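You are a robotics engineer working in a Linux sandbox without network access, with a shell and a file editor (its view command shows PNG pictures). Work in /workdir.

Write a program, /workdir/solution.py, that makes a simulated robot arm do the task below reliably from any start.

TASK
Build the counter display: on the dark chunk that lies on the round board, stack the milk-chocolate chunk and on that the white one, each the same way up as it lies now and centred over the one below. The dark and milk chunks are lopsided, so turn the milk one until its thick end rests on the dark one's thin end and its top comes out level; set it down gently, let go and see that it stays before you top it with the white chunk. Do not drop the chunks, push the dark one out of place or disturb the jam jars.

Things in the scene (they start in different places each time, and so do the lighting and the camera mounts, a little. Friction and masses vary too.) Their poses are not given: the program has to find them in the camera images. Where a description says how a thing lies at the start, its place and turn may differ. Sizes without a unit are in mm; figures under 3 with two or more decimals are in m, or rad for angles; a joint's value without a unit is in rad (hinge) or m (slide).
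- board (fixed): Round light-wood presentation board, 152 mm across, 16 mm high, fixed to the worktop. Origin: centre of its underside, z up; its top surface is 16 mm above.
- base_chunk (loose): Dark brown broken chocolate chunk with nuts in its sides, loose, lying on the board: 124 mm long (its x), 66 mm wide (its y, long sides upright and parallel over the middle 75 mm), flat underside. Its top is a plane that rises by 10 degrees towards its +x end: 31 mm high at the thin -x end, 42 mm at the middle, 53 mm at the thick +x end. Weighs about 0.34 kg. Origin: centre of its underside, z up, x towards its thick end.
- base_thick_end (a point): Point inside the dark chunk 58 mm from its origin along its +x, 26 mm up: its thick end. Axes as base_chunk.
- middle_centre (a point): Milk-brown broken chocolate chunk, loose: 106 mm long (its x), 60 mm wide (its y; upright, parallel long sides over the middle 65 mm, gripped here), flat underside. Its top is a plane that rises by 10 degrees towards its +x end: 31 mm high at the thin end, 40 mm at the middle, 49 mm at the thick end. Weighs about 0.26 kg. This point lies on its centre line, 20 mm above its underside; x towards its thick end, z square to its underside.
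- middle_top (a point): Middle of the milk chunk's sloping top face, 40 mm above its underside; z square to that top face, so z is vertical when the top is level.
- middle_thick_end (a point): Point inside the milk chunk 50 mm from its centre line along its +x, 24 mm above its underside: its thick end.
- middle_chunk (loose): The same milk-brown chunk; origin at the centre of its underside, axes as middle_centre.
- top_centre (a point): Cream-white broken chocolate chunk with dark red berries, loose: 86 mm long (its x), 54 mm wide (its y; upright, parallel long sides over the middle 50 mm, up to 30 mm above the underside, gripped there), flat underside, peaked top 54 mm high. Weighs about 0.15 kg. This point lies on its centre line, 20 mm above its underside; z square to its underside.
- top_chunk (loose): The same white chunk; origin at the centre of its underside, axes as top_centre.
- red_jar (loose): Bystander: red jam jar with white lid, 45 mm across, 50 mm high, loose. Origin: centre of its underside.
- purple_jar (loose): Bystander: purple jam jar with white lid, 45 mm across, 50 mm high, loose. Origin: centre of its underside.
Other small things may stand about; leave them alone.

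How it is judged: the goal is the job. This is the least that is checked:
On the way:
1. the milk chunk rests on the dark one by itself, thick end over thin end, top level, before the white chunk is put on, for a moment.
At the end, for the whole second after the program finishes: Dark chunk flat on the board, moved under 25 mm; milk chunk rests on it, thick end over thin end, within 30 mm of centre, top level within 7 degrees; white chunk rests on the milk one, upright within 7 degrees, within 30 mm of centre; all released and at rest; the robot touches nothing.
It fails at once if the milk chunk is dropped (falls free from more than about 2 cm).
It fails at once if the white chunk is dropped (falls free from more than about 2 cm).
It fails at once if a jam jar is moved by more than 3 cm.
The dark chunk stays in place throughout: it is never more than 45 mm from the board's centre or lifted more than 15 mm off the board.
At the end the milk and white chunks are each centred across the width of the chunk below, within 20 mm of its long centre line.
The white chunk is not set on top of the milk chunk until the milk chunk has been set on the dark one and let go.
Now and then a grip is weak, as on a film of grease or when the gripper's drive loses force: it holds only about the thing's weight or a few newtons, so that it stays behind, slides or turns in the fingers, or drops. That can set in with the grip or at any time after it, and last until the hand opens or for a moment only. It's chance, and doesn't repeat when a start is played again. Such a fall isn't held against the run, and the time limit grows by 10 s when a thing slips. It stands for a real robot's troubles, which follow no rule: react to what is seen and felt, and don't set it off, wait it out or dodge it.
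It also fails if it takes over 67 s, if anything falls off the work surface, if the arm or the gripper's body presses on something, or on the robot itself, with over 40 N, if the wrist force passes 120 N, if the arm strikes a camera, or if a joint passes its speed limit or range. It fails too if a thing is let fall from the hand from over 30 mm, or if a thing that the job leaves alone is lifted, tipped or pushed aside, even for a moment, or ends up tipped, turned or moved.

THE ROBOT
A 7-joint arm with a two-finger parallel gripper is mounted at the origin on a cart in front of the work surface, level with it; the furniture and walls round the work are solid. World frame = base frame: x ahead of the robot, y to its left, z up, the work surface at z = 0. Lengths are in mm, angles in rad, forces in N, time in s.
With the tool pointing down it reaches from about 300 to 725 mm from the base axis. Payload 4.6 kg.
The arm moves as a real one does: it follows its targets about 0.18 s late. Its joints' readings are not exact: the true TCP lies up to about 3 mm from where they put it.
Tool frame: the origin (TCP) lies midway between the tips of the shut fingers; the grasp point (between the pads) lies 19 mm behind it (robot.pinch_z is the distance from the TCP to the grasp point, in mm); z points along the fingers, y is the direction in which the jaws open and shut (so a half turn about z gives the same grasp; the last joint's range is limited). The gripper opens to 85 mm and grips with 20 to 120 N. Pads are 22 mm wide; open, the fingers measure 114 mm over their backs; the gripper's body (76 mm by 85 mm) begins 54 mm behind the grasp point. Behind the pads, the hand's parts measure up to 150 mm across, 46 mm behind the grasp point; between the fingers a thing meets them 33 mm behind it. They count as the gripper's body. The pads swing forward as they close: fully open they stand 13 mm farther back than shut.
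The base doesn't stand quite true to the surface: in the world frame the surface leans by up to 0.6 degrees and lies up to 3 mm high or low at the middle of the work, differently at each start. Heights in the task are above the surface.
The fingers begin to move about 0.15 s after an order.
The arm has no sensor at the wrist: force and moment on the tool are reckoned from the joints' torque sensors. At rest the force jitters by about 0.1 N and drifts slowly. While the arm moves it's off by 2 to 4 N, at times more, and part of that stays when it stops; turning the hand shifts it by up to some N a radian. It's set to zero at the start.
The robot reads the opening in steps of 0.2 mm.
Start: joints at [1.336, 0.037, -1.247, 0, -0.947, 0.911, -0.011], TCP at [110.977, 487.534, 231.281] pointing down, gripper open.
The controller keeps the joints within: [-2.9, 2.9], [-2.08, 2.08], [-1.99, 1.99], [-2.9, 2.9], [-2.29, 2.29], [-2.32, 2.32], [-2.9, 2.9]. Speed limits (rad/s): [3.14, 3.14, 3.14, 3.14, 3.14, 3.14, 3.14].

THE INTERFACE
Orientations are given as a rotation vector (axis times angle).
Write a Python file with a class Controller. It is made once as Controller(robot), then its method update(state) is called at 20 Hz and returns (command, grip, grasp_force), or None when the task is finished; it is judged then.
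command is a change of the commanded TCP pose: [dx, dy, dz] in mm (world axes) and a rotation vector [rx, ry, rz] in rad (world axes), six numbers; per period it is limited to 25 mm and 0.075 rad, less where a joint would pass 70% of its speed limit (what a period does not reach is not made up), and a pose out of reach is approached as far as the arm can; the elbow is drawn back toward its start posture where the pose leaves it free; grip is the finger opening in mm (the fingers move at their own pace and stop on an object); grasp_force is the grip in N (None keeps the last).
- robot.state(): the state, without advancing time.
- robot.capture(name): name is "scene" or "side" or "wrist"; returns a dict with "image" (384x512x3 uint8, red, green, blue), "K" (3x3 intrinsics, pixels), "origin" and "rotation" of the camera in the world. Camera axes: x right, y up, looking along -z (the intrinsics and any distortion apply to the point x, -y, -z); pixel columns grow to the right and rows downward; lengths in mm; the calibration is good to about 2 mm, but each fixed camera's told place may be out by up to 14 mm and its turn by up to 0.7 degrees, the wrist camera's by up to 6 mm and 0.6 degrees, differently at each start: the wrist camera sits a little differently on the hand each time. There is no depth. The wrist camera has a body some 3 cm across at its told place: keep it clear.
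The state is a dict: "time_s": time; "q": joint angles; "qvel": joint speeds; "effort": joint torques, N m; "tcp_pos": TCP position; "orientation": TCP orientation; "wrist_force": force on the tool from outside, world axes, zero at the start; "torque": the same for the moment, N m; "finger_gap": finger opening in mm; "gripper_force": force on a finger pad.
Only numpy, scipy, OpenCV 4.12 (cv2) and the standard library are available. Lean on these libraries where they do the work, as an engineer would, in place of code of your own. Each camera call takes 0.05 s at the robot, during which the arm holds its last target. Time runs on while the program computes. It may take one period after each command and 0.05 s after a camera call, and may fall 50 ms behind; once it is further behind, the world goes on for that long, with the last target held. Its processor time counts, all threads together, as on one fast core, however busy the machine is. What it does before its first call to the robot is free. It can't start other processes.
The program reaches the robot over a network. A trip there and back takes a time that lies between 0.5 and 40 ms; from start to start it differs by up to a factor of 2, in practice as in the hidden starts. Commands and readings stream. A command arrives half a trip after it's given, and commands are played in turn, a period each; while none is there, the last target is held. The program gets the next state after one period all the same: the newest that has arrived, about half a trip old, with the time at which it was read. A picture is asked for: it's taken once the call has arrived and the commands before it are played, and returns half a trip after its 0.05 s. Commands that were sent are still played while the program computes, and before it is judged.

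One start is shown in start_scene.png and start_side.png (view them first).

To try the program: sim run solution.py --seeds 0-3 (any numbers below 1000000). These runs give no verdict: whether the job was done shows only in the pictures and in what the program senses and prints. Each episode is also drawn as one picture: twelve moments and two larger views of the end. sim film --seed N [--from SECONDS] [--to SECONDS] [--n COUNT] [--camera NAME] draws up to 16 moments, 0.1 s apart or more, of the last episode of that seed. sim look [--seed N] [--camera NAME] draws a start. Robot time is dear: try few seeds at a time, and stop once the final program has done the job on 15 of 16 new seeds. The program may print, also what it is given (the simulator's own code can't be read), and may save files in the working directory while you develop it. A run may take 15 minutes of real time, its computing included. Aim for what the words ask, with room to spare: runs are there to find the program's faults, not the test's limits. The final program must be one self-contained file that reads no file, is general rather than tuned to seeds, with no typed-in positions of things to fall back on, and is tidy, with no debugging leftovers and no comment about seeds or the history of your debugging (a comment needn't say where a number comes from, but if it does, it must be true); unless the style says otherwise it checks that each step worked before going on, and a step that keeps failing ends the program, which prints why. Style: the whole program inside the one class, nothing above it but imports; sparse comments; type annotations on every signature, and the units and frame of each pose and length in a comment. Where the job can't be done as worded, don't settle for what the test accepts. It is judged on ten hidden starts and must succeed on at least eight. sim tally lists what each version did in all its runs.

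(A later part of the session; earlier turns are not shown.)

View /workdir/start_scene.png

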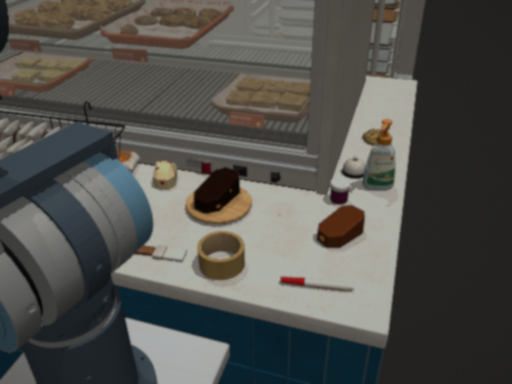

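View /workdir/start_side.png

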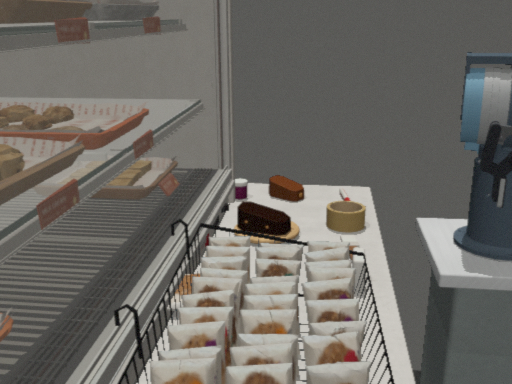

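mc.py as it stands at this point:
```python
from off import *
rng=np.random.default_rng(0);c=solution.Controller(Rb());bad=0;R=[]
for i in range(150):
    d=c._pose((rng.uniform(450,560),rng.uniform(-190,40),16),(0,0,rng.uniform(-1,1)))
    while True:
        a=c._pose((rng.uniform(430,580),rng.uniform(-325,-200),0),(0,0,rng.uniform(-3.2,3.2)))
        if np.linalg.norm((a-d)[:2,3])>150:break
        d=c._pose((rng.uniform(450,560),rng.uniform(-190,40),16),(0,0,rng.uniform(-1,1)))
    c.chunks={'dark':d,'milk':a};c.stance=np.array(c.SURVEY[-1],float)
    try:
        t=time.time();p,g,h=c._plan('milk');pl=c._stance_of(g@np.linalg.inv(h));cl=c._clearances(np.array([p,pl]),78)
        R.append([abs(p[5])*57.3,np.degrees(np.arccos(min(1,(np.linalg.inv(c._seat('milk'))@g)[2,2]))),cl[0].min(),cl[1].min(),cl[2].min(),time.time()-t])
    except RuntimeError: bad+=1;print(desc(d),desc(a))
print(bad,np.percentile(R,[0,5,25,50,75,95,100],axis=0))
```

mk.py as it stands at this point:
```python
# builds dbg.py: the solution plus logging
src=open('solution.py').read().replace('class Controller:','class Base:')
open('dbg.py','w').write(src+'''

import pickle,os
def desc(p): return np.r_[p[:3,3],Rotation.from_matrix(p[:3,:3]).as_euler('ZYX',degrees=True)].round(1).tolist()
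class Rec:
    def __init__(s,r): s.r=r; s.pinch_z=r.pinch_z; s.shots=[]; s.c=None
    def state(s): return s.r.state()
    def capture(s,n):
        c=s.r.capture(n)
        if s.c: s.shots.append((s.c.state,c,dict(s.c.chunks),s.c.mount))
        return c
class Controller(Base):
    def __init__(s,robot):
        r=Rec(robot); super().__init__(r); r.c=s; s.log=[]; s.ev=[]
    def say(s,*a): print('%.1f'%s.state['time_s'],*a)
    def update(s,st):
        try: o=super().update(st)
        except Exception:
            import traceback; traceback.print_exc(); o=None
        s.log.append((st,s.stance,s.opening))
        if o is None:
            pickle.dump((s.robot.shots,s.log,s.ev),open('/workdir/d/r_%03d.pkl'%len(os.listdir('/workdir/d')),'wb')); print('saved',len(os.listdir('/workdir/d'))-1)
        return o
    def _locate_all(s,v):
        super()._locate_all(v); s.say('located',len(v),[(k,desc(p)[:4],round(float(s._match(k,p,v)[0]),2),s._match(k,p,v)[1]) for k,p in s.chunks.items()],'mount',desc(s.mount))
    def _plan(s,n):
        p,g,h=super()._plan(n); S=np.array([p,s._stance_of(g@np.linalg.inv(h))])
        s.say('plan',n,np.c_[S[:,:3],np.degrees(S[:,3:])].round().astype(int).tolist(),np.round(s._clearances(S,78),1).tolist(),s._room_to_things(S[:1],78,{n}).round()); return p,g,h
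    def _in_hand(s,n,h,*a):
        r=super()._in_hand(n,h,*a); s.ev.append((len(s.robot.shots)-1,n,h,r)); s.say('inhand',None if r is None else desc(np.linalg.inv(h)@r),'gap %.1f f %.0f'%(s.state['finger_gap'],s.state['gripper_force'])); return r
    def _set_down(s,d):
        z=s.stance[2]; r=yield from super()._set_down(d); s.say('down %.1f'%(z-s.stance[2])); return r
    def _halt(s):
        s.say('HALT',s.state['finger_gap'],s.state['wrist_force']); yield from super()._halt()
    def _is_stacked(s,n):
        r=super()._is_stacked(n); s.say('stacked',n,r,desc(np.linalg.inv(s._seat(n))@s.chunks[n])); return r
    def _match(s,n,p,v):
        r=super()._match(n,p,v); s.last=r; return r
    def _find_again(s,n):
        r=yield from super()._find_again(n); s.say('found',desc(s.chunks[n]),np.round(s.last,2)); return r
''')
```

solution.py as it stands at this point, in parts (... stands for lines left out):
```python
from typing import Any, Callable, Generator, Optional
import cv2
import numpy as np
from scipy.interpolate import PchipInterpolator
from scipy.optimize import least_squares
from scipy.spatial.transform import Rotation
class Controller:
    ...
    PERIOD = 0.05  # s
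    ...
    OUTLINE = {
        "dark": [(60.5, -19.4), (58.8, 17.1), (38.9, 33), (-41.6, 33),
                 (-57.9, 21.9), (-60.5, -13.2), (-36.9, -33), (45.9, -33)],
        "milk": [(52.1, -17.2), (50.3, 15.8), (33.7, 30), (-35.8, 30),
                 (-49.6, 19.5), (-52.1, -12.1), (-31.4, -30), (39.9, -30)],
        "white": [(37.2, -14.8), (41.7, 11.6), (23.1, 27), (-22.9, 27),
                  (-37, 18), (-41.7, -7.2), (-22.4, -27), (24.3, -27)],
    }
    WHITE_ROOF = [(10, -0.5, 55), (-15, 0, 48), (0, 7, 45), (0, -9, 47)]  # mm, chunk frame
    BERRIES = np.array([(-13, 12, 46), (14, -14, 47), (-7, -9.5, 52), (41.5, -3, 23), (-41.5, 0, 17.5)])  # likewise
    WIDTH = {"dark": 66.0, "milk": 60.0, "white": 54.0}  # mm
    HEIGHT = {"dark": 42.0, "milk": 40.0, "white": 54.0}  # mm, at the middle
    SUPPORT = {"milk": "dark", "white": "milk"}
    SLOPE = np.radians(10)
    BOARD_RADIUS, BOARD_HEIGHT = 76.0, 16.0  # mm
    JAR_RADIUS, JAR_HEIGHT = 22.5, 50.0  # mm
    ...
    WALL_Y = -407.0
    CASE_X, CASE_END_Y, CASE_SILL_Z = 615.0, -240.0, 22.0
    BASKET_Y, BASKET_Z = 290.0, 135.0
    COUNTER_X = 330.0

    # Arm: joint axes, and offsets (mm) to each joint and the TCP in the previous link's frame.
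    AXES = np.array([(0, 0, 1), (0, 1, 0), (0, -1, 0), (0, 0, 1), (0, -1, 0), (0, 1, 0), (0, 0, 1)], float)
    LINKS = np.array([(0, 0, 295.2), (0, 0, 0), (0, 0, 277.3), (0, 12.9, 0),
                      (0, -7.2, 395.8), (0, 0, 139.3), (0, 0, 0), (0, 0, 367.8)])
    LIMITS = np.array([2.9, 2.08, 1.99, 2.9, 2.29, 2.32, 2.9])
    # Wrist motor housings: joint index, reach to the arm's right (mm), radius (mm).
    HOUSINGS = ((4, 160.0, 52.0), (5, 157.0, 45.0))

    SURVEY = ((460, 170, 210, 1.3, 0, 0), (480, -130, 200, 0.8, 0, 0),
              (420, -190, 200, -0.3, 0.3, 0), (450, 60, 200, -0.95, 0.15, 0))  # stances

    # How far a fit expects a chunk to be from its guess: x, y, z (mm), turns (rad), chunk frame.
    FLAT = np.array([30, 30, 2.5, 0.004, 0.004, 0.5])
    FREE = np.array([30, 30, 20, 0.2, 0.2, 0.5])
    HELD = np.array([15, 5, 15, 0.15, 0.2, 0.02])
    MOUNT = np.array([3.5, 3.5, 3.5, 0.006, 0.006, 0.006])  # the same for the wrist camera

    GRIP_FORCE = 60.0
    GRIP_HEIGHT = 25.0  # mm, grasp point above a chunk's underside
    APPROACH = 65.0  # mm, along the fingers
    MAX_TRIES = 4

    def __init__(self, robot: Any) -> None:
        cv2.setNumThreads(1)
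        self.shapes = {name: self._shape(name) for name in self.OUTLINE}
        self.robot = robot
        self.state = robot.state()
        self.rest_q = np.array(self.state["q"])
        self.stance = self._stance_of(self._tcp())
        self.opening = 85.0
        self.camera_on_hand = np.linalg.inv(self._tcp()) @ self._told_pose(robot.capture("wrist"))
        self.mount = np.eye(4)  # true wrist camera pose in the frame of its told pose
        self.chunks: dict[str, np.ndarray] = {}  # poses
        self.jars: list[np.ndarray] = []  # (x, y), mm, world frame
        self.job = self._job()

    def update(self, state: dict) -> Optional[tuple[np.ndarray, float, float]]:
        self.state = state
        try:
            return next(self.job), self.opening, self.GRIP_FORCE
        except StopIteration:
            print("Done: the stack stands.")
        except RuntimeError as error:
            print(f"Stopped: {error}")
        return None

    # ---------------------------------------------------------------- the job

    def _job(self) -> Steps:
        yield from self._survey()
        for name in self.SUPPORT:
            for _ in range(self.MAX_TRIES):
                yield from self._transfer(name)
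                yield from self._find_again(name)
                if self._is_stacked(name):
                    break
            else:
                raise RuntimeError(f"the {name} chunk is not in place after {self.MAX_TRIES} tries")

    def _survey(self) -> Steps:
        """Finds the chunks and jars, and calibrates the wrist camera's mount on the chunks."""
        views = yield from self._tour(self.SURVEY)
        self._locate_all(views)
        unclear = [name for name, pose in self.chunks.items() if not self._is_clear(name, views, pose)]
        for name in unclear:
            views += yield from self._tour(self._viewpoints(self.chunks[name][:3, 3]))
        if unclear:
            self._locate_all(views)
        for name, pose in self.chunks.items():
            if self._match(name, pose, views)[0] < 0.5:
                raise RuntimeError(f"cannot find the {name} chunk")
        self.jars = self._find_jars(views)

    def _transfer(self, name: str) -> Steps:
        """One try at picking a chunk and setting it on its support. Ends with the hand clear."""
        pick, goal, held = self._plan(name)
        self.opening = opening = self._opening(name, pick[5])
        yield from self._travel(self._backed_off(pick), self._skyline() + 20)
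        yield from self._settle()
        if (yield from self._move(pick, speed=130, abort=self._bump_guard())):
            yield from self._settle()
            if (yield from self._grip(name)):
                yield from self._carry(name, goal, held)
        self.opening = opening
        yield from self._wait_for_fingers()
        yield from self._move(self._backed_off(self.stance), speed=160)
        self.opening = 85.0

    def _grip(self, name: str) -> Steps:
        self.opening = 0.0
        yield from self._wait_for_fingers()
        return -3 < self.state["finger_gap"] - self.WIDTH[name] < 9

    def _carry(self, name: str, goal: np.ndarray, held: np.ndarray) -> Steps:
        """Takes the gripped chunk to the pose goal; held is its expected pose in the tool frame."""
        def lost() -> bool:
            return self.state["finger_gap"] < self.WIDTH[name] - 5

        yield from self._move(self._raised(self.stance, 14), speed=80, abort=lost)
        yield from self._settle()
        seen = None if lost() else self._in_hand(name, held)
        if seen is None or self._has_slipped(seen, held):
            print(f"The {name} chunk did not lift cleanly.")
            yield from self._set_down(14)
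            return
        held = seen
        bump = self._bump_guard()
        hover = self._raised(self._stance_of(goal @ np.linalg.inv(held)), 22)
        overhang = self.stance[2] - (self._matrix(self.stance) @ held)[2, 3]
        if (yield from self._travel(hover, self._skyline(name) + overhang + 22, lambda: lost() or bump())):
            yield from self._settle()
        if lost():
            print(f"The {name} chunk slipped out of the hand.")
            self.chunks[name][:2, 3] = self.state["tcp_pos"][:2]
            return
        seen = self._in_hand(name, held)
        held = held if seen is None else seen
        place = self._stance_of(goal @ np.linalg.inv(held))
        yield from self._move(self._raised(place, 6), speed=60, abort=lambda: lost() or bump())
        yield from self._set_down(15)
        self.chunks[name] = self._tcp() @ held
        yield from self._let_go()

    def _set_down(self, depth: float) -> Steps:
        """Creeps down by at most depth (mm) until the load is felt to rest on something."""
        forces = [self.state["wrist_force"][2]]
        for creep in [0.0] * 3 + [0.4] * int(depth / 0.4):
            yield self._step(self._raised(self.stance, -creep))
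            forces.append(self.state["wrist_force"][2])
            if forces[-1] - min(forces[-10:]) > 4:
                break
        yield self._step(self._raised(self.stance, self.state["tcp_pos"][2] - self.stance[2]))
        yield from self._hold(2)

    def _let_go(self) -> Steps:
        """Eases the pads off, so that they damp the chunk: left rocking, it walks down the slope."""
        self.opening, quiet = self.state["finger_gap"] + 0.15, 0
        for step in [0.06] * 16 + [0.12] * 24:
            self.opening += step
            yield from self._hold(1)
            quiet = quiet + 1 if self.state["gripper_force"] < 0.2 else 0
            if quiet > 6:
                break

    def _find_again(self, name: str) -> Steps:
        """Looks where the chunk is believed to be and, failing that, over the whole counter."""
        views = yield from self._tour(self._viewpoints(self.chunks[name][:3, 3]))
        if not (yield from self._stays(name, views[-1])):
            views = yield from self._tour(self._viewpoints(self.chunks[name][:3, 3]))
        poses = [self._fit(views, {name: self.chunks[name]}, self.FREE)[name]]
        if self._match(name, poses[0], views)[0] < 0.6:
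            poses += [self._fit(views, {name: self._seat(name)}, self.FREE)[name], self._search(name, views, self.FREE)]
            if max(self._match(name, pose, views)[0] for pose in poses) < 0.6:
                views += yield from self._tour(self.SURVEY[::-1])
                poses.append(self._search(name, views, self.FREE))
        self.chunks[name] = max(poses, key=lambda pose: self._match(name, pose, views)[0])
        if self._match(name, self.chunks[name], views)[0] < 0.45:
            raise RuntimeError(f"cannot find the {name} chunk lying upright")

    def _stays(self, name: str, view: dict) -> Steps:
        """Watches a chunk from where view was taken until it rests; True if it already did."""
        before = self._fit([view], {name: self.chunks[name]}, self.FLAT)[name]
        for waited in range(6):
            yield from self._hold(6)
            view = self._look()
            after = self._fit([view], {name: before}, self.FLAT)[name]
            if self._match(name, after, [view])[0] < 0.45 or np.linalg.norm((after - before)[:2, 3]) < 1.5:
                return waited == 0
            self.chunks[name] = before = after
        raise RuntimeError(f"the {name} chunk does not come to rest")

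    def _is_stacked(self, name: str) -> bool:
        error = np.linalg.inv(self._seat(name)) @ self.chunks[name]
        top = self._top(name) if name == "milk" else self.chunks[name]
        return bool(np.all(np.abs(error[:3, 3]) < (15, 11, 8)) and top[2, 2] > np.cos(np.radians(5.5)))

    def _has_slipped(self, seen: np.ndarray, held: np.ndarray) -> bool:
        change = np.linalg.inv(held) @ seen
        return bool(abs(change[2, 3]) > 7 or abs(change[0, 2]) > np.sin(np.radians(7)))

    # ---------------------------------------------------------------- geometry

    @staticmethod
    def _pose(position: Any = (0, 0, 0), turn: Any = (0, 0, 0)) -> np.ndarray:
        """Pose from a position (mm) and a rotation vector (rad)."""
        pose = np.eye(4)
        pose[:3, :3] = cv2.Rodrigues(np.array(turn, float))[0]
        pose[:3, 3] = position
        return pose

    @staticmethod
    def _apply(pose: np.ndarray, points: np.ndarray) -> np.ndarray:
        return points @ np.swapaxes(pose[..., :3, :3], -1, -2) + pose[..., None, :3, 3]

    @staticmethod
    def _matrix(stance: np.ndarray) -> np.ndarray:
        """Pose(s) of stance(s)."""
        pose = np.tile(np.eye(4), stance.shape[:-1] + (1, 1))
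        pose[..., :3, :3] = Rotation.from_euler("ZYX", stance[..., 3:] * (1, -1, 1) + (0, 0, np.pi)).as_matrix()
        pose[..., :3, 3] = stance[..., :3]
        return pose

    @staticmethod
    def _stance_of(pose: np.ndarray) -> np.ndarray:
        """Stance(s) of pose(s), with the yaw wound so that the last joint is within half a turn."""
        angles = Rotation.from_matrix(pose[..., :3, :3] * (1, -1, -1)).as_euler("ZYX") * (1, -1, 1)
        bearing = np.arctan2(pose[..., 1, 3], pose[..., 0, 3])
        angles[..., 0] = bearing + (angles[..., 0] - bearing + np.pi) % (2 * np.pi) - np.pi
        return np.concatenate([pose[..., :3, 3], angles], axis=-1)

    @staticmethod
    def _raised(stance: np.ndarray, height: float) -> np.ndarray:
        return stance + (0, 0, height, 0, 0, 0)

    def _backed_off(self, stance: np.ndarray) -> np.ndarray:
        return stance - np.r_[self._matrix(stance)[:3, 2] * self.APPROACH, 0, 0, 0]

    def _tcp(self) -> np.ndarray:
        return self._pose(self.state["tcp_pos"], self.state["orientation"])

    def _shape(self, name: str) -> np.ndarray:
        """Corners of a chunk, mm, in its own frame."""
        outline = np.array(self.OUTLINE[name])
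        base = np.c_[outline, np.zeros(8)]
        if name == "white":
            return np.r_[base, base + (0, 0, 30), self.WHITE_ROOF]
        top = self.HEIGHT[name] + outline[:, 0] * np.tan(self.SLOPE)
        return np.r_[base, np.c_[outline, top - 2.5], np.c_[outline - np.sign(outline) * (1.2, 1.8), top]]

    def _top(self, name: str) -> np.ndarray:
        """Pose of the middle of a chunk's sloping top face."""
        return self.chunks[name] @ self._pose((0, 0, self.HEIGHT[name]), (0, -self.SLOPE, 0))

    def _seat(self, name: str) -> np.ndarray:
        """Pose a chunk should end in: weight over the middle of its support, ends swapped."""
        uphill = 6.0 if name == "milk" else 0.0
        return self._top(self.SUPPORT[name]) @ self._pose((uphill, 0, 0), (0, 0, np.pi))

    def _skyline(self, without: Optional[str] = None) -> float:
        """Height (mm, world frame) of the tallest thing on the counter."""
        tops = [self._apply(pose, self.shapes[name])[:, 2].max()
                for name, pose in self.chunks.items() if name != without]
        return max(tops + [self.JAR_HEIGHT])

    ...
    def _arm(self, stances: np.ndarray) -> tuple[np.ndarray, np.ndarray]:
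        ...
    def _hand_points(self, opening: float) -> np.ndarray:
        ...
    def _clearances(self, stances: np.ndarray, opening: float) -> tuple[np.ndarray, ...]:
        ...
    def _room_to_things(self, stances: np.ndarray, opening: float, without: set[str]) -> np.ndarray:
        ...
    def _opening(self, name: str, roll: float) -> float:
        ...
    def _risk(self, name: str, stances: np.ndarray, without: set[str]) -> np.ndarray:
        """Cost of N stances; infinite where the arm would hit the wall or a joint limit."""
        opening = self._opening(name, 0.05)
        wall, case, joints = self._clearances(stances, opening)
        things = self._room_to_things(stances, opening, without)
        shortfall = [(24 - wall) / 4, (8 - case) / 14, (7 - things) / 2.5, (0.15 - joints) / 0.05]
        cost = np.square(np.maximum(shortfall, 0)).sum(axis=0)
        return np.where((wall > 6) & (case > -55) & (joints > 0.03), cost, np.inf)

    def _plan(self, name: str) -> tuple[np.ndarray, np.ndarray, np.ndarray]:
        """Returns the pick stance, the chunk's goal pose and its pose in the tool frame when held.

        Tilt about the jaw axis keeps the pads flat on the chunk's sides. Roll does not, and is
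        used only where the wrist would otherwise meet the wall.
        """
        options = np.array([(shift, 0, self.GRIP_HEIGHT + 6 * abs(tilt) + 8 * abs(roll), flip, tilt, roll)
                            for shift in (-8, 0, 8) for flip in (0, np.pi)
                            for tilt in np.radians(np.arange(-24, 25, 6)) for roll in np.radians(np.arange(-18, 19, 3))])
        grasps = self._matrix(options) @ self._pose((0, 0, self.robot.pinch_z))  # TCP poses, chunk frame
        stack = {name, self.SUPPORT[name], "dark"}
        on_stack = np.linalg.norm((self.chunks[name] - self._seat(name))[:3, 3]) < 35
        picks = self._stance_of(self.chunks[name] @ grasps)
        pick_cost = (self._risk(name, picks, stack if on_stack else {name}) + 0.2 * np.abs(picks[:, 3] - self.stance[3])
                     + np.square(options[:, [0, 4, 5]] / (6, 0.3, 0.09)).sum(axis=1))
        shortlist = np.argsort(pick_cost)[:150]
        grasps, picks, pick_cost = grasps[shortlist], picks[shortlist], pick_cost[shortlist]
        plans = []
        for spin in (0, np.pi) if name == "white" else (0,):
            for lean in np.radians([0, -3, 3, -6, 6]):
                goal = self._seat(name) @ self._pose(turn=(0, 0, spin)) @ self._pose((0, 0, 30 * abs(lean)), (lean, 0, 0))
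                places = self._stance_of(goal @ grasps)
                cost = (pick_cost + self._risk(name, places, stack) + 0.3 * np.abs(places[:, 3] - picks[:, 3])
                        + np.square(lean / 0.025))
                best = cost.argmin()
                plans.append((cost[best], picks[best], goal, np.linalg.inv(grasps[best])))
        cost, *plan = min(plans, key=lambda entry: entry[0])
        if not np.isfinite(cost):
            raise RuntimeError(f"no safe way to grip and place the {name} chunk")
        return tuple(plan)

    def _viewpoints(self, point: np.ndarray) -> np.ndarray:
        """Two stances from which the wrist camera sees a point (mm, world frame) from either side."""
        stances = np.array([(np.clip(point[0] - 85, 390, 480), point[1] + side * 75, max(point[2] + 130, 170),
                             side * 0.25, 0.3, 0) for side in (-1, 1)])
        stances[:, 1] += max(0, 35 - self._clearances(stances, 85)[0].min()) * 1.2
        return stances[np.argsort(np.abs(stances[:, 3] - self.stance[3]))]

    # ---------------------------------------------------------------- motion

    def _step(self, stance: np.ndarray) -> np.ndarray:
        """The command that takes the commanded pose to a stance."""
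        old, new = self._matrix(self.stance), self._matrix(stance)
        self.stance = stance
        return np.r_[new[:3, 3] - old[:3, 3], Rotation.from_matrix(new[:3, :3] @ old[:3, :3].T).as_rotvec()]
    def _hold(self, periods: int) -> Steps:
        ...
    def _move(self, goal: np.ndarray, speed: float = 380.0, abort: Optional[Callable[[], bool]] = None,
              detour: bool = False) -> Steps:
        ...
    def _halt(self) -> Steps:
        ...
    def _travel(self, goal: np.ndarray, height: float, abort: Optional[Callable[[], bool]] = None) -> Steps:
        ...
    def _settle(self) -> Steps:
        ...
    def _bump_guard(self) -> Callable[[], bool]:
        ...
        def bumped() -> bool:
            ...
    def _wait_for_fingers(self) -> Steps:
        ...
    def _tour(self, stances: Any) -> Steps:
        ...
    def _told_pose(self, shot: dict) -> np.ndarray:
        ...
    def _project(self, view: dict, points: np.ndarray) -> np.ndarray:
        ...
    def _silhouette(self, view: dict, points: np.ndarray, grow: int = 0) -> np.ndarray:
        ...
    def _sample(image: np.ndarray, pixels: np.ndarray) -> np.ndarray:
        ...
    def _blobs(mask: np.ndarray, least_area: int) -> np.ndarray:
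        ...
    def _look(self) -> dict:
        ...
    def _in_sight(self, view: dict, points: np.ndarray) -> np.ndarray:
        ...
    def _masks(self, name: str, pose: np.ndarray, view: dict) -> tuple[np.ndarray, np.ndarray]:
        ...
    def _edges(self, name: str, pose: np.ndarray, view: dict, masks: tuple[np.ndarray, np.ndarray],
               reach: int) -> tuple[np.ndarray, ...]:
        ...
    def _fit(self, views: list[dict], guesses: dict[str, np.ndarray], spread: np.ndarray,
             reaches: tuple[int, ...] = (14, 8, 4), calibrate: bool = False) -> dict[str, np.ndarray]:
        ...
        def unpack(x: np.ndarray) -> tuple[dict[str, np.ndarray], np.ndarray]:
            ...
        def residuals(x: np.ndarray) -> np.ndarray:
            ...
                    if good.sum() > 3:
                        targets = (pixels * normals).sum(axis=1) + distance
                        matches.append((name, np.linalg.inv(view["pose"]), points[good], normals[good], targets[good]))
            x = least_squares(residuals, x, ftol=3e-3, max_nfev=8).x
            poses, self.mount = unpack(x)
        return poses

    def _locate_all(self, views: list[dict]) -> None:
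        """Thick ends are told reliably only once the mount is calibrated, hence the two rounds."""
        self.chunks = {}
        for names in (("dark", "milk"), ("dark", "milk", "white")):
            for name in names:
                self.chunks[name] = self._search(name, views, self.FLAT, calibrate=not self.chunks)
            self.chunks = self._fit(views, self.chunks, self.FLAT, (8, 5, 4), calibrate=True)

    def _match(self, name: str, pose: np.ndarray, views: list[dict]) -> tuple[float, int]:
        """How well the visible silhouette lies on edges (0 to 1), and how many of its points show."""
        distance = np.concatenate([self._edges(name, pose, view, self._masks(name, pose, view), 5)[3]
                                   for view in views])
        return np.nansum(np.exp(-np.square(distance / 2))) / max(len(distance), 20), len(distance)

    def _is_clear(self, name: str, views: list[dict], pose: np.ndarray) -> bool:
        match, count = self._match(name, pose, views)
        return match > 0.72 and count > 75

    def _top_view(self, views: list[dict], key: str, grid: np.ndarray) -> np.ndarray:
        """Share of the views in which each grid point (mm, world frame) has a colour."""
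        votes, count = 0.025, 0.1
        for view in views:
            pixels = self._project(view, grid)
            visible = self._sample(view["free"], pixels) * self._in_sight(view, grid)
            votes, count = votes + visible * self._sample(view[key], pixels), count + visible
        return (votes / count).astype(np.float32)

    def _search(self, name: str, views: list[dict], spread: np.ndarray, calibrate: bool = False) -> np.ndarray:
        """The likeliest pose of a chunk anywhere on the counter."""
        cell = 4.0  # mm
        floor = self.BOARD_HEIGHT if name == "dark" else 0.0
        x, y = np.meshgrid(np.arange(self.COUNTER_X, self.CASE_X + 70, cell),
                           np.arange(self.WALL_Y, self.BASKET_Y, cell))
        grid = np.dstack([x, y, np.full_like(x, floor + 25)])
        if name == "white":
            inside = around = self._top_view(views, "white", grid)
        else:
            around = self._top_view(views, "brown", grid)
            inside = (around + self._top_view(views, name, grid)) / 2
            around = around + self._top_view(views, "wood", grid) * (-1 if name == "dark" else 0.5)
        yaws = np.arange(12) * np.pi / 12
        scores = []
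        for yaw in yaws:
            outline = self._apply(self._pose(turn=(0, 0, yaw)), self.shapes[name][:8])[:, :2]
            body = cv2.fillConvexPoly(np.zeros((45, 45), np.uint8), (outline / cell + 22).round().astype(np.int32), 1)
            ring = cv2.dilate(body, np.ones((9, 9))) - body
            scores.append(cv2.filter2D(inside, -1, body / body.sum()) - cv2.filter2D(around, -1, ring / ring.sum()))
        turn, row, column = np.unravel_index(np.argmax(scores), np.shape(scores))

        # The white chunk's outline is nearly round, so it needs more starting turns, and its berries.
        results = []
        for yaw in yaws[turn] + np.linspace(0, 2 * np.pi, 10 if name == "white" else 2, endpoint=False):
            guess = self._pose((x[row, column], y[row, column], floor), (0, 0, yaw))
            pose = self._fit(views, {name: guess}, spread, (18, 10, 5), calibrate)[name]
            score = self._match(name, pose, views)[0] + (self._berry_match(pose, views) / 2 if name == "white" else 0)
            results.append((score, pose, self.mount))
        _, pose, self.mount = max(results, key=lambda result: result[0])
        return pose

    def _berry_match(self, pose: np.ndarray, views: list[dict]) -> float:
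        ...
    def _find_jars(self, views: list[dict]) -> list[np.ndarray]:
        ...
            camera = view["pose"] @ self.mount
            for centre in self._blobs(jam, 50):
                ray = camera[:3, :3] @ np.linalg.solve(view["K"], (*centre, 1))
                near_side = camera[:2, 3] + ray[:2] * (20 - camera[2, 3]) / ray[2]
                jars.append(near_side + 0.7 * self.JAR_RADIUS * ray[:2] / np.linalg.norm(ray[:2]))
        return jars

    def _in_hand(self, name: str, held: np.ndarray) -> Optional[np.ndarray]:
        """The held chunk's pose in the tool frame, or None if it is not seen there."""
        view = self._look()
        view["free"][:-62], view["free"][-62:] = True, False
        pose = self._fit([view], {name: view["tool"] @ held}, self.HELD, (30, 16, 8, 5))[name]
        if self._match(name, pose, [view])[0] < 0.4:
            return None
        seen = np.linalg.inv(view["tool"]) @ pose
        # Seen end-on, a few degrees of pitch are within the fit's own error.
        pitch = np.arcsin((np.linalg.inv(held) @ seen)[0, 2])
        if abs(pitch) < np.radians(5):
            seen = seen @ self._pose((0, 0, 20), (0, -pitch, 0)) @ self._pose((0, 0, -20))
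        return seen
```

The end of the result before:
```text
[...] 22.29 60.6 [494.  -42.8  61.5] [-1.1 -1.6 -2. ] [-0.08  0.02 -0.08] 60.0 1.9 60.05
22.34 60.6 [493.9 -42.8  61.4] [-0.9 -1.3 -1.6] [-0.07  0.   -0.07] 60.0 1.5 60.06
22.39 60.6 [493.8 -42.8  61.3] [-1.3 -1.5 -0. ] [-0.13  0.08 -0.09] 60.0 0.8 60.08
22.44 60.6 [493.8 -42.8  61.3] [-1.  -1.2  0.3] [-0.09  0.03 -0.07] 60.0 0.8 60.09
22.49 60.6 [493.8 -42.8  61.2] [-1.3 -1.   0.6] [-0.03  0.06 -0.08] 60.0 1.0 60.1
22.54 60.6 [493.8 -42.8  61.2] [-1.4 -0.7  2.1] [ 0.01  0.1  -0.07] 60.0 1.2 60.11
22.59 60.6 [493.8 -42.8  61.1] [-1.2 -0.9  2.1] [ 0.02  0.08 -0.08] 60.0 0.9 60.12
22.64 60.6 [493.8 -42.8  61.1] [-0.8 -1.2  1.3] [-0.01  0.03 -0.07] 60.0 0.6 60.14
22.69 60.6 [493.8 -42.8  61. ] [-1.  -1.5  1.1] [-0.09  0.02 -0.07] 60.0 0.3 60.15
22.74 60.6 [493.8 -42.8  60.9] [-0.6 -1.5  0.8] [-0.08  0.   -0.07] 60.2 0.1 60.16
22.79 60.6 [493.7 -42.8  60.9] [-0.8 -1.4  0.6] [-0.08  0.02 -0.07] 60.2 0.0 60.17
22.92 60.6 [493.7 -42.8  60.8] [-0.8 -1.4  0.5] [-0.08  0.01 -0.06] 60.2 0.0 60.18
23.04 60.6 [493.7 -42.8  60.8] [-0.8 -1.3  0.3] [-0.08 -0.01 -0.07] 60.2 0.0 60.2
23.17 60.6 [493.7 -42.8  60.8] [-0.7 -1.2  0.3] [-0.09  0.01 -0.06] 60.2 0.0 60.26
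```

```bash
cd /workdir; cp dbg.py ex5.py; cat >> ex5.py <<'E'
Dbg=Controller
class Controller(Dbg):
    def _job(s):
        for a in [(450,100,200,.3,.2,0),(440,0,140,0,.42,0),(410,0,140,0,.5,0),(400,0,140,.5,.55,0)]:
            a=np.array(a,float);yield from s._move(a);yield from s._hold(10)
            print(a,(s._stance_of(s._tcp())-a).round(3),s.state['q'].round(3),s._arm(a[None])[0].round(3))
E
sim run ex5.py --seeds 3
```

```text
seed 3: ran (6.84 s)
  peaks (forces smoothed over 0.04 s; joint_speed as a share of its limit): {'wrist_N': 1.3, 'joint_speed': 0.67}
  printed:
    [4.5e+02 1.0e+02 2.0e+02 3.0e-01 2.0e-01 0.0e+00] [-0.301  0.432  0.217  0.001  0.    -0.   ] [ 0.183 -0.347 -1.657  0.023 -1.036  0.597 -0.114] [[ 0.181 -0.348 -1.659  0.024 -1.029  0.603 -0.115]]
    [4.4e+02 0.0e+00 1.4e+02 0.0e+00 4.2e-01 0.0e+00] [0.502 0.569 0.586 0.001 0.001 0.   ] [-0.023 -0.611 -1.981  0.01  -1.316  0.035 -0.024] [[-0.024 -0.727 -2.089  0.01  -1.104  0.256 -0.024]]
    [410.    0.  140.    0.    0.5   0. ] [ 0.553 -0.007  0.446 -0.     0.001 -0.   ] [-0.033 -0.625 -1.987  0.016 -1.716 -0.437 -0.033] [[-0.034 -0.955 -2.219  0.016 -1.243  0.135 -0.033]]
    [400.     0.   140.     0.5    0.55   0.  ] [ 0.52   0.206 -1.295 -0.079 -0.013  0.003] [-0.602 -0.519 -1.974  0.46  -1.842 -0.436 -1.035] [[-0.652 -0.968 -2.289  0.498 -1.14   0.435 -1.087]]
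    Done: the stack stands.
    saved 21
seed 3 drawn, picture: /workdir/pics/film_25_3.png
1 run
```

```bash
cd /workdir; python3 - <<'E'
s=open('solution.py').read()
def rep(a,b):
    global s
    assert s.count(a)==1,a
    s=s.replace(a,b)
def cut(a,b,new):
    global s
    i=s.index(a);j=s.index(b,i);s=s[:i]+new+s[j:]
cut("    def _job","    # ---------------------------------------------------------------- geometry",'''    def _job(self) -> Steps:
        yield from self._survey(self._locate_at_start)
        tries = {"milk": 0, "white": 0}
        while (name := self._next_chunk()) is not None:
            if tries[name] == self.MAX_TRIES:
                raise RuntimeError(f"the {name} chunk is not in place after {self.MAX_TRIES} tries")
            tries[name] += 1
            if not ((yield from self._transfer(name)) and (yield from self._inspect(name))):
                del self.chunks[name]
                yield from self._survey(self._locate_again)

    def _next_chunk(self) -> Optional[str]:
        """The chunk to move next, or None when the stack is complete."""
        white = (np.linalg.inv(self.chunks["milk"]) @ self.chunks["white"])[:3, 3]
        topped = np.hypot(white[0], white[1]) < 50 and white[2] > 25
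        if self._is_seated("milk", 22 if topped else 13):
            return None if self._is_seated("white", 15) else "white"
        if topped:
            raise RuntimeError("the milk chunk has shifted under the white one")
        return "milk"

    def _is_seated(self, name: str, slack: float) -> bool:
        """Whether a chunk lies level on its support, within slack (mm) of its seat lengthwise."""
        error = np.linalg.inv(self._seat(name)) @ self.chunks[name]
        top = self._top(name) if name == "milk" else self.chunks[name]
        return bool(np.all(np.abs(error[:3, 3]) < (slack, 12, 8)) and top[2, 2] > np.cos(np.radians(5)))

    def _survey(self, locate: Callable[[list[dict]], None]) -> Steps:
        """Looks over the whole counter, and again from close by at any chunk that is unclear."""
        views = yield from self._tour(self.SURVEY if self.stance[3] > 0 else self.SURVEY[::-1])
        locate(views)
        unclear = [name for name, pose in self.chunks.items() if not self._is_clear(name, pose, views)]
        for name in unclear:
            views += yield from self._tour(self._viewpoints(self.chunks[name][:3, 3]))
        if unclear:
            locate(views)
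        for name, pose in self.chunks.items():
            if self._match(name, pose, views)[0] < 0.45 or pose[2, 2] < 0.8:
                raise RuntimeError(f"cannot find the {name} chunk lying upright")
        self.jars = self._find_jars(views)

    def _transfer(self, name: str) -> Steps:
        """One try at putting a chunk on its support. Ends with the hand clear; False if the chunk fell."""
        pick, goal, held = self._plan(name)
        self.opening = opening = self._opening(name, pick[5])
        yield from self._travel(self._backed_off(pick), self._skyline() + 20)
        yield from self._settle()
        known = True
        if (yield from self._move(pick, speed=130, abort=self._bump_guard())):
            yield from self._settle()
            if (yield from self._grip(name, self.CARRY_FORCE)):
                known = yield from self._carry(name, goal, held)
        self.opening = opening
        yield from self._wait_for_fingers()
        yield from self._move(self._backed_off(self.stance), speed=160)
        self.opening = 85.0
        return known

    def _grip(self, name: str, force: float) -> Steps:
        self.opening, self.force = 0.0, force
        yield from self._wait_for_fingers()
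        return -3 < self.state["finger_gap"] - self.WIDTH[name] < 9

    def _is_lost(self, name: str) -> bool:
        return self.state["finger_gap"] < self.WIDTH[name] - 6

    def _is_weak(self) -> bool:
        return self.state["gripper_force"] < 0.5 * self.force

    def _carry(self, name: str, goal: np.ndarray, held: np.ndarray) -> Steps:
        """Takes the gripped chunk (pose held, tool frame) to the pose goal, or puts it back if the
        grip is bad. Returns False if the chunk fell."""
        origin, bumped = self.stance, self._bump_guard()

        def turn_back() -> bool:
            near = np.linalg.norm(self.stance[:2] - origin[:2]) < 20
            return self._is_lost(name) or bumped() or (near and self._is_weak())

        yield from self._move(self._raised(origin, 14), speed=80, abort=self._is_weak)
        yield from self._settle()
        seen = self._in_hand(name, held)
        if not (self._is_weak() or self._has_slipped(seen, held)):
            hover = self._raised(self._stance_of(goal @ np.linalg.inv(seen)), 22)
            overhang = self.stance[2] - self._lowest(name, self._matrix(self.stance) @ seen)
            if (yield from self._travel(hover, self._skyline(name) + overhang + 22, turn_back)):
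                yield from self._settle()
                if not self._is_lost(name):
                    seen = self._in_hand(name, seen)
                    place = self._stance_of(goal @ np.linalg.inv(seen))
                    if np.abs(place[4:]).max() < 0.75 and np.isfinite(self._risk(name, place[None], set())[0]):
                        return (yield from self._place(name, goal, seen))
        print(f"The grip on the {name} chunk is not sound.")
        return (yield from self._put_back(name, origin, seen))

    def _has_slipped(self, seen: np.ndarray, held: np.ndarray) -> bool:
        change = np.linalg.inv(held) @ seen
        return bool(abs(change[2, 3]) > 7 or abs(change[0, 2]) > np.sin(np.radians(7)))

    def _put_back(self, name: str, origin: np.ndarray, held: np.ndarray) -> Steps:
        """Sets the chunk down where the stance origin picked it; False if it has fallen."""
        if not self._is_lost(name) and np.linalg.norm(self.stance[:2] - origin[:2]) > 4:
            yield from self._travel(self._raised(origin, 45), self.stance[2] + 10, lambda: self._is_lost(name))
        yield from self._settle()
        if self._is_lost(name):
            return self.stance[2] - origin[2] < 20
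        pose = self._tcp() @ self._in_hand(name, held)
        height = self._lowest(name, pose) - self._lowest(name, self.chunks[name])
        if height > 8:
            yield from self._move(self._raised(self.stance, 6 - height), speed=120, abort=self._bump_guard())
        yield from self._set_down(np.clip(height, 0, 6) + 3)
        return not self._is_lost(name)

    def _place(self, name: str, goal: np.ndarray, held: np.ndarray) -> Steps:
        """Sets the chunk down and lets go, catching it whenever it starts to slide. False if it fell."""
        for attempt in range(self.MAX_TRIES):
            # The white chunk slides only together with the milk one, so it is released where it is.
            if attempt == 0 or name == "milk":
                place = self._stance_of(goal @ np.linalg.inv(held))
                yield from self._move(self._raised(place, 5), speed=70, abort=self._bump_guard())
                self.force = self.PLACE_FORCE
                yield from self._set_down(14)
            if self._is_lost(name):
                print(f"The {name} chunk slipped out of the hand.")
                return False
            self.chunks[name] = self._tcp() @ held
            if (yield from self._let_go(name, 4.0 + attempt)):
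                return True
            print(f"The {name} chunk began to slide; catching it.")
            yield from self._grip(name, self.PLACE_FORCE)
            held = self._in_hand(name, np.linalg.inv(self._tcp()) @ self.chunks[name])
            if name == "milk":
                yield from self._move(self._raised(self.stance, 4), speed=40)
        raise RuntimeError(f"the {name} chunk slides every time it is let go")

    def _set_down(self, depth: float) -> Steps:
        """Creeps down by at most depth (mm) until the load is felt to rest on something."""
        forces = [self.state["wrist_force"][2]]
        for creep in [0.0] * 3 + [0.35] * int(depth / 0.35):
            yield self._step(self._raised(self.stance, -creep))
            forces.append(self.state["wrist_force"][2])
            if forces[-1] - min(forces[-10:]) > 3.5:
                break
        yield self._step(self._raised(self.stance, self.state["tcp_pos"][2] - self.stance[2]))

    def _let_go(self, name: str, leeway: float) -> Steps:
        """Eases the pads off while watching the chunk; False if it slides more than leeway (mm).

        Friction barely holds on the dark chunk's slope, and the least rocking sets the milk chunk
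        creeping. So the last newtons are let off very slowly, with the hand sinking to keep it seated.
        """
        start = self._track(name)
        self.opening = self.state["finger_gap"] + 0.1
        for step in range(60):
            if self.state["gripper_force"] < 1.5:
                break
            self.opening += 0.04 if self.state["gripper_force"] > 11 or step > 40 else 0.015
            yield self._step(self._raised(self.stance, -0.04))
        slides, untouched = [], 0
        for step in range(25):
            self.opening += 0.02 + 0.005 * step
            yield from self._hold(1)
            slides.append((self._track(name) - start) @ self.chunks["dark"][:3, 0])
            untouched = untouched + 1 if self.state["gripper_force"] < 0.15 else 0
            if abs(slides[-1]) > leeway and np.ptp(slides[-2:]) > 0.6:
                return False
            if untouched >= 5 and np.ptp(slides[-4:]) < 0.5:
                break
        return True

    def _inspect(self, name: str) -> Steps:
        """Measures the chunk just let go, once it is at rest; False if it is not where expected."""
        hand = self._matrix(self.stance)
        stances = self._clear_of_walls(np.array([self.stance + np.r_[hand[:3, :3] @ (-20, side, -45), 0, 0, 0]
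                                                 for side in (-45, 45)]))
        for _ in range(self.MAX_TRIES):
            views = yield from self._tour(stances)
            yield from self._hold(5)
            before, after = (self._fit([view], {name: self.chunks[name]}, self.FLAT)[name]
                             for view in (views[-1], self._look()))
            self.chunks[name] = self._rested(name, self._fit(views, {name: after}, self.FREE)[name], views)
            if self._match(name, self.chunks[name], views)[0] < 0.5:
                return False
            if np.linalg.norm((after - before)[:2, 3]) < 1.5:
                break
        else:
            raise RuntimeError(f"the {name} chunk does not come to rest")
        if name == "white" and self._is_seated("white", 45):
            self.chunks.update(self._fit(views, {"milk": self.chunks["milk"]}, self.SLIDING))
        return True

''')
rep('''    def _skyline(''','''    def _lowest(self, name: str, pose: np.ndarray) -> float:
        return self._apply(pose, self.shapes[name])[:, 2].min()

    def _skyline(''')
rep('''    GRIP_FORCE = 60.0
''','''    CARRY_FORCE, PLACE_FORCE = 60.0, 20.0
''')
rep("self.opening, self.GRIP_FORCE","self.opening, self.force")
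rep("        self.opening = 85.0\n        self.camera_on_hand","        self.opening, self.force = 85.0, self.CARRY_FORCE\n        self.camera_on_hand")
rep("    HELD = ","    SLIDING = np.array([20, 3, 0.3, 0.002, 0.002, 0.03])\n    HELD = ")
rep("    LIMITS = np.array([2.9, 2.08, 1.99,","    # Joint limits, rad; the elbow's is widened, as the arm's spare joint makes up for it.\n    LIMITS = np.array([2.9, 2.08, 2.2,")
rep('''        things = self._room''','''        retreat = -self.APPROACH * self._matrix(stances)[:, :3, 2]
        wall, case = wall + np.minimum(retreat[:, 1], 0), case - np.maximum(retreat[:, 0], 0)
        things = self._room''')
rep("for shift in (-8, 0, 8)",'for shift in (centre - 8, centre, centre + 8)')
rep("        options = np.array([(shift","        centre = 4 if name == \"milk\" else 0  # mm along the chunk, near its centre of mass\n        options = np.array([(shift")
rep("np.square(options[:, [0, 4, 5]] / (6, 0.3, 0.09))","np.square((options[:, [0, 4, 5]] - (centre, 0, 0)) / (5, 0.3, 0.09))")
rep("[:150]","[:220]")
cut("        stances[:, 1] += max(0, 35","    # ---------------------------------------------------------------- motion",'''        return self._clear_of_walls(stances[np.argsort(np.abs(stances[:, 3] - self.stance[3]))])

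    def _clear_of_walls(self, stances: np.ndarray) -> np.ndarray:
        """Stances shifted together, as far as needed, away from the wall and the display case."""
        wall, case, _ = self._clearances(stances, 85)
        return stances + (min(0, case.min() - 5), 1.2 * max(0, 30 - wall.min()), 0, 0, 0, 0)

''')
cut("    def _locate_all","    def _match",'''    def _locate_at_start(self, views: list[dict]) -> None:
        """Finds the chunks lying flat, and calibrates the wrist camera's mount on them.

        Thick ends are told reliably only once the mount is calibrated, hence the two rounds.
        """
        self.chunks = {}
        for names in (("dark", "milk"), ("dark", "milk", "white")):
            for name in names:
                plane = self._pose((0, 0, self.BOARD_HEIGHT if name == "dark" else 0))
                self.chunks[name] = self._search(name, views, plane, self.FLAT, calibrate=not self.chunks)
            self.chunks = self._fit(views, self.chunks, self.FLAT, (8, 5, 4), calibrate=True)

    def _locate_again(self, views: list[dict]) -> None:
        """Finds the loose chunks after a fall: unmoved, on the counter, or on the chunk below."""
        for name, support in self.SUPPORT.items():
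            if name in self.chunks:
                pose = self._rested(name, self._fit(views, {name: self.chunks[name]}, self.FREE)[name], views)
                if self._match(name, pose, views)[0] > 0.6:
                    self.chunks[name] = pose
                    continue
            poses = [self._rested(name, self._search(name, views, plane, self.FREE), views)
                     for plane in (np.eye(4), self._top(support))]
            self.chunks[name] = max(poses, key=lambda pose: self._match(name, pose, views)[0])
        self.chunks.update(self._fit(views, {"dark": self.chunks["dark"]}, self.FLAT, (8, 5, 4)))

    def _rested(self, name: str, pose: np.ndarray, views: list[dict]) -> np.ndarray:
        """A fitted pose, fitted again lying flat if it is nearly so on its support or the counter."""
        for plane in (self._top(self.SUPPORT[name]), np.eye(4)):
            local = np.linalg.inv(plane) @ pose
            if abs(local[2, 3]) < 7 and local[2, 2] > np.cos(np.radians(6)):
                flat = plane @ self._pose(local[:3, 3] * (1, 1, 0), (0, 0, np.arctan2(local[1, 0], local[0, 0])))
                flat = self._fit(views, {name: flat}, self.FLAT, (6, 4))[name]
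                if self._match(name, flat, views)[0] > self._match(name, pose, views)[0] - 0.1:
                    return flat
        return pose

''')
rep('''    def _is_clear(self, name: str, views: list[dict], pose: np.ndarray) -> bool:
        match, count = self._match(name, pose, views)
        return match > 0.72 and count > 75''','''    def _is_clear(self, name: str, pose: np.ndarray, views: list[dict]) -> bool:
        match, count = self._match(name, pose, views)
        return count * (match - 0.5) > 18''')
cut("    def _search","        yaws = np.arange",'''    def _search(self, name: str, views: list[dict], plane: np.ndarray, spread: np.ndarray,
                calibrate: bool = False) -> np.ndarray:
        """The likeliest pose of a chunk lying on the xy plane of the pose plane."""
        cell = 4.0  # mm
        on_chunk = plane[2, 3] > self.BOARD_HEIGHT
        bounds = ((-100, 100),) * 2 if on_chunk else ((self.COUNTER_X, self.CASE_X + 70), (self.WALL_Y, self.BASKET_Y))
        x, y = np.meshgrid(*(np.arange(low, high, cell) for low, high in bounds))
        grid = self._apply(plane, np.dstack([x, y, np.full_like(x, 25)]))
        inside = around = self._top_view(views, name, grid)
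        if name != "white" and not on_chunk:
            around = self._top_view(views, "brown", grid)
            inside = (inside + around) / 2
            around += self._top_view(views, "wood", grid) * (-1 if name == "dark" else 0.2)
''')
rep("guess = self._pose((x[row, column], y[row, column], floor), (0, 0, yaw))","guess = plane @ self._pose((x[row, column], y[row, column], 0), (0, 0, yaw))")
i=s.index("    def _in_hand")
s=s[:i]+'''    def _look_between_fingers(self) -> dict:
        """A wrist picture of a chunk in the hand, which only the gripper's body can hide."""
        view = self._look()
        view["free"][:-62], view["free"][-62:] = True, False
        return view

    def _track(self, name: str) -> np.ndarray:
        """Follows a resting chunk between the fingers; returns its position (mm, world frame)."""
        self.chunks.update(self._fit([self._look_between_fingers()], {name: self.chunks[name]}, self.SLIDING, (16, 6)))
        return self.chunks[name][:3, 3]

    def _in_hand(self, name: str, held: np.ndarray) -> np.ndarray:
        """The held chunk's pose in the tool frame, given the expected one, which stands if none fits."""
        view = self._look_between_fingers()
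        best, seen = 0.5, held
        for sag, pitch in ((0, 0), (15, 0), (8, -0.45), (8, 0.45)):
            guess = view["tool"] @ held @ self._pose((0, 0, 25 - sag), (0, pitch, 0)) @ self._pose((0, 0, -25))
            pose = self._fit([view], {name: guess}, self.HELD, (30, 16, 8, 5))[name]
            match = self._match(name, pose, [view])[0]
            if match > best:
                best, seen = match + 0.1, np.linalg.inv(view["tool"]) @ pose
            if best > 0.8:
                break
        # Seen end-on, a few degrees of pitch are within the fit's own error.
        pitch = np.arcsin((np.linalg.inv(held) @ seen)[0, 2])
        if abs(pitch) < np.radians(5):
            seen = seen @ self._pose((0, 0, 20), (0, -pitch, 0)) @ self._pose((0, 0, -20))
        return seen
'''
open('solution.py','w').write(s)
s=open('mk.py').read()
cut("    def _locate_all","    def _plan",'''    def rep(s,v): s.say('located',len(v),[(k,desc(p)[:4 if p[2,2]>.9995 else 6],round(float(s._match(k,p,v)[0]),2),s._match(k,p,v)[1]) for k,p in s.chunks.items()])
    def _locate_at_start(s,v): super()._locate_at_start(v); s.rep(v)
    def _locate_again(s,v): super()._locate_again(v); s.rep(v)
''')
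i=s.index("    def _is_stacked")
s=s[:i]+'''    def _match(s,n,p,v):
        r=super()._match(n,p,v); s.last=r; return r
    def _inspect(s,n):
        r=yield from super()._inspect(n); s.say('INSPECT',n,r,np.round(s.last,2),[desc(np.linalg.inv(s._seat(k))@s.chunks[k]) for k in ('milk','white')[:1+(n=='white')]]); return r
    def _track(s,n):
        r=super()._track(n); s.tr.append((r@s.chunks['dark'][:3,0],s.state['gripper_force'])); return r
    def _let_go(s,n,l):
        s.tr=[]; r=yield from super()._let_go(n,l); t=np.array(s.tr); s.say('letgo',r,' '.join('%.1f/%.1f'%(t[0,0]-a,b) for a,b in t[1:])); return r
\'\'\')
'''
s=s.replace("'gap %.1f f %.0f'%(s.state['finger_gap'],s.state['gripper_force'])","'gap %.1f f %.0f m %.2f'%(s.state['finger_gap'],s.state['gripper_force'],s.last[0])")
open('mk.py','w').write(s)
E
sed -i 's/_locate_all/_locate_at_start/' off.py; python3 off.py | grep -v "plan" | head -12; python3 mc.py; python3 mk.py;  sim run dbg.py --seeds 3-5 | cut -c1-250
```

```text
0.8061676881716867
d/s_2.pkl [ 4.2 -2.7 -1.5  0.1  0.2  0. ] t 0.07011008262634277 1.1915013790130615
   dark [ 500.  -145.5   15.4   11.7   -0.1   -0. ] (np.float64(0.9481300429458677), 147)
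   milk [485.8 108.5  -0.7 -68.   -0.1  -0.2] (np.float64(0.8521693545005367), 160)
   white [ 487.8 -327.5   -0.5 -177.    -0.     0. ] (np.float64(0.790562471379881), 81)
0.7946670356824963
d/s_3.pkl [ 2.4 -0.1 -2.1 -0.3 -0.1  0.3] t 0.04752469062805176 1.0948848724365234
   dark [501.    1.2  16.6   9.4  -0.1  -0. ] (np.float64(0.9575773735658049), 198)
   milk [ 450.6 -284.7   -1.4 -106.7    0.     0. ] (np.float64(0.9569015731849584), 109)
   white [494.  205.9  -1.2 162.4   0.    0.1] (np.float64(0.909631597395478), 84)
0.8745318409596485
d/s_4.pkl [-2.7  0.6 -1.5 -0.   0.1 -0.1] t 0.048506975173950195 1.0333075523376465
0 [[  0.     0.    18.44 -30.83   0.04   0.09]
 [  0.     0.    21.52 -20.36   0.12   0.11]
 [  0.     0.    24.68   1.44   0.21   0.12]
 [  3.     0.    28.85  15.58   0.33   0.14]
 [  3.     0.    36.21  36.06   0.43   0.16]
 [ 12.     0.    59.35  77.04   0.64   0.17]
 [ 15.     0.   110.64  98.52   0.83   0.18]]
seed 3: ran (42.78 s, 1.07 s of it while the program computed)
  peaks (forces smoothed over 0.04 s; joint_speed as a share of its limit): {'wrist_N': 16.18, 'joint_speed': 0.64}
  printed:
    6.5 located 4 [('dark', [506.8, -41.6, 14.1, -16.0], 0.94, 187), ('milk', [475.5, -273.6, -3.4, -70.8], 0.92, 81), ('white', [583.8, 148.9, -2.3, -108.3], 0.9, 99)]
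    6.5 plan milk [[478, -281, 5, 109, -12, 0], [504, -41, 64, -16, -2, 0]] [[35.9, 201.6], [68.5, 9.4], [0.5, 0.7]] [69.]
    12.7 inhand [-1.9, -0.9, 0.3, -0.1, -0.0, -0.1] gap 59.0 f 65 m 0.90
    15.9 inhand [-0.0, 0.0, -0.1, -0.2, 0.0, 0.1] gap 59.0 f 65 m 0.87
    17.5 down 3.5
    19.7 letgo True 0.3/0.1 0.3/0.0 0.3/0.0 0.3/0.0 0.3/0.0
    23.0 INSPECT milk True [  0.83 115.  ] [[-0.8, 0.1, 0.4, 0.5, 0.0, -0.0]]
    23.0 plan white [[587, 154, 8, 72, 18, -6], [511, -45, 107, -16, 18, -6]] [[269.2, 266.0], [-31.5, 49.9], [0.5, 0.4]] [73.]
    27.6 inhand [1.3, -0.9, -2.0, -0.7, -0.0, -0.1] gap 53.0 f 62 m 0.95
    30.5 inhand [-0.5, 0.1, 0.5, -0.7, 0.0, 0.1] gap 53.0 f 62 m 0.83
    32.8 down 8.0
    37.5 letgo True 0.9/2.6 1.0/2.0 0.8/1.9 0.7/1.5 0.5/1.2 0.6/1.1 0.7/0.8 0.6/0.6 0.7/0.3 0.7/0.1 0.7/0.1 0.6/0.0 0.6/0.0 0.6/0.0
    41.3 INSPECT white True [  0.88 116.  ] [[2.7, 1.2, 0.4, -1.6, -0.0, -0.0], [2.2, 0.8, -0.7, -177.2, -0.0, 0.3]]
    Done: the stack stands.
    saved 22
seed 4: ran (43.43 s, 1.11 s of it while the program computed)
  peaks (forces smoothed over 0.04 s; joint_speed as a share of its limit): {'wrist_N': 18.42, 'joint_speed': 0.64}
  printed:
    6.6 located 4 [('dark', [542.5, -78.4, 17.8, -45.7], 0.93, 157), ('milk', [518.3, 119.5, 0.7, -76.4], 0.89, 120), ('white', [481.1, -234.5, 2.2, -178.6], 0.92, 104)]
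    6.6 plan milk [[519, 116, 7, -76, 0, 0], [543, -79, 66, 134, -10, 0]] [[340.1, 212.4], [18.5, 18.0], [0.7, 0.5]] [29.]
    11.0 inhand [2.5, 0.7, 1.0, 0.1, 0.0, -0.1] gap 59.2 f 65 m 0.87
    15.4 inhand [0.2, 0.2, -0.1, -0.1, 0.0, 0.3] gap 59.2 f 65 m 0.86
    17.1 down 4.1
    19.7 letgo True 0.4/0.8 0.4/1.0 0.6/1.0 0.6/0.8 0.8/0.6 0.9/0.5 0.8/0.2 0.7/0.1 0.9/0.0 0.9/0.0 1.0/0.0 1.0/0.0
    25.4 INSPECT milk True [  0.64 111.  ] [[-0.7, -1.2, 0.8, 0.6, -0.0, -0.1]]
    25.4 plan white [[483, -235, 10, 1, 6, -3], [544, -79, 109, -45, 6, -3]] [[29.7, 207.1], [40.4, 12.1], [0.5, 0.8]] [31.]
    30.6 inhand [-1.2, 0.2, -1.9, -0.3, 0.0, 1.7] gap 52.8 f 63 m 0.78
    32.9 inhand [1.0, -0.3, -0.5, -0.2, -0.0, -0.9] gap 52.8 f 63 m 0.70
    35.0 down 7.2
    38.3 letgo True -0.5/0.8 0.1/0.3 0.1/0.2 0.1/0.1 0.1/0.1 0.0/0.0 -0.0/0.0 -0.1/0.0
    42.0 INSPECT white True [  0.78 120.  ] [[-0.9, -3.3, 0.8, -0.1, -0.0, -0.1], [-0.8, -2.2, -0.7, -178.4, -0.1, 0.1]]
    Done: the stack stands.
    saved 24
seed 5: ran (40.72 s, 0.91 s of it while the program computed)
  peaks (forces smoothed over 0.04 s; joint_speed as a share of its limit): {'wrist_N': 22.58, 'joint_speed': 0.64}
  printed:
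    6.6 located 4 [('dark', [500.5, -36.3, 16.1, -32.5], 0.94, 193), ('milk', [476.6, -264.0, -4.0, -109.3], 0.89, 86), ('white', [435.8, 139.9, 0.1, -132.5], 0.76, 143)]
    6.6 plan milk [[474, -271, 4, 71, -12, 0], [497, -35, 66, -33, -2, 0]] [[44.9, 204.9], [61.8, 33.6], [0.7, 0.7]] [63.]
    12.1 inhand [-1.0, -1.7, 1.3, -0.1, -0.0, -0.3] gap 59.0 f 65 m 0.89
    15.1 inhand [-0.2, 0.1, 0.2, -0.0, 0.0, 0.3] gap 59.0 f 65 m 0.91
    16.8 down 4.3
    19.5 letgo True 0.0/0.9 0.1/0.3 0.1/0.1 0.2/0.0 0.1/0.0 0.2/0.0 0.1/0.0
    22.8 INSPECT milk True [  0.65 112.  ] [[-0.5, 0.4, 0.3, 0.5, -0.0, 0.0]]
    22.8 plan white [[436, 140, 6, 48, 0, 0], [499, -36, 105, -32, 0, 0]] [[359.0, 211.1], [89.8, 35.1], [0.4, 0.7]] [43.]
    27.3 inhand [0.4, -1.8, -1.1, -0.3, -0.0, -0.8] gap 52.8 f 63 m 0.91
    30.1 inhand [-0.1, -0.1, -0.3, 0.0, 0.0, -0.1] gap 52.8 f 63 m 0.88
    32.2 down 7.0
    35.6 letgo True 0.2/1.1 0.3/0.4 0.2/0.2 0.2/0.1 0.2/0.1 0.2/0.0 0.3/0.0 0.2/0.0
    39.3 INSPECT white True [  0.67 117.  ] [[-0.5, -1.7, 0.3, -0.2, -0.0, 0.0], [-0.2, -2.6, -1.7, -178.9, -0.0, 0.1]]
    Done: the stack stands.
    saved 23
seed 3 drawn, picture: /workdir/pics/film_28_3.png
seed 4 drawn, picture: /workdir/pics/film_28_4.png
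seed 5 drawn, picture: /workdir/pics/film_28_5.png
3 run
```

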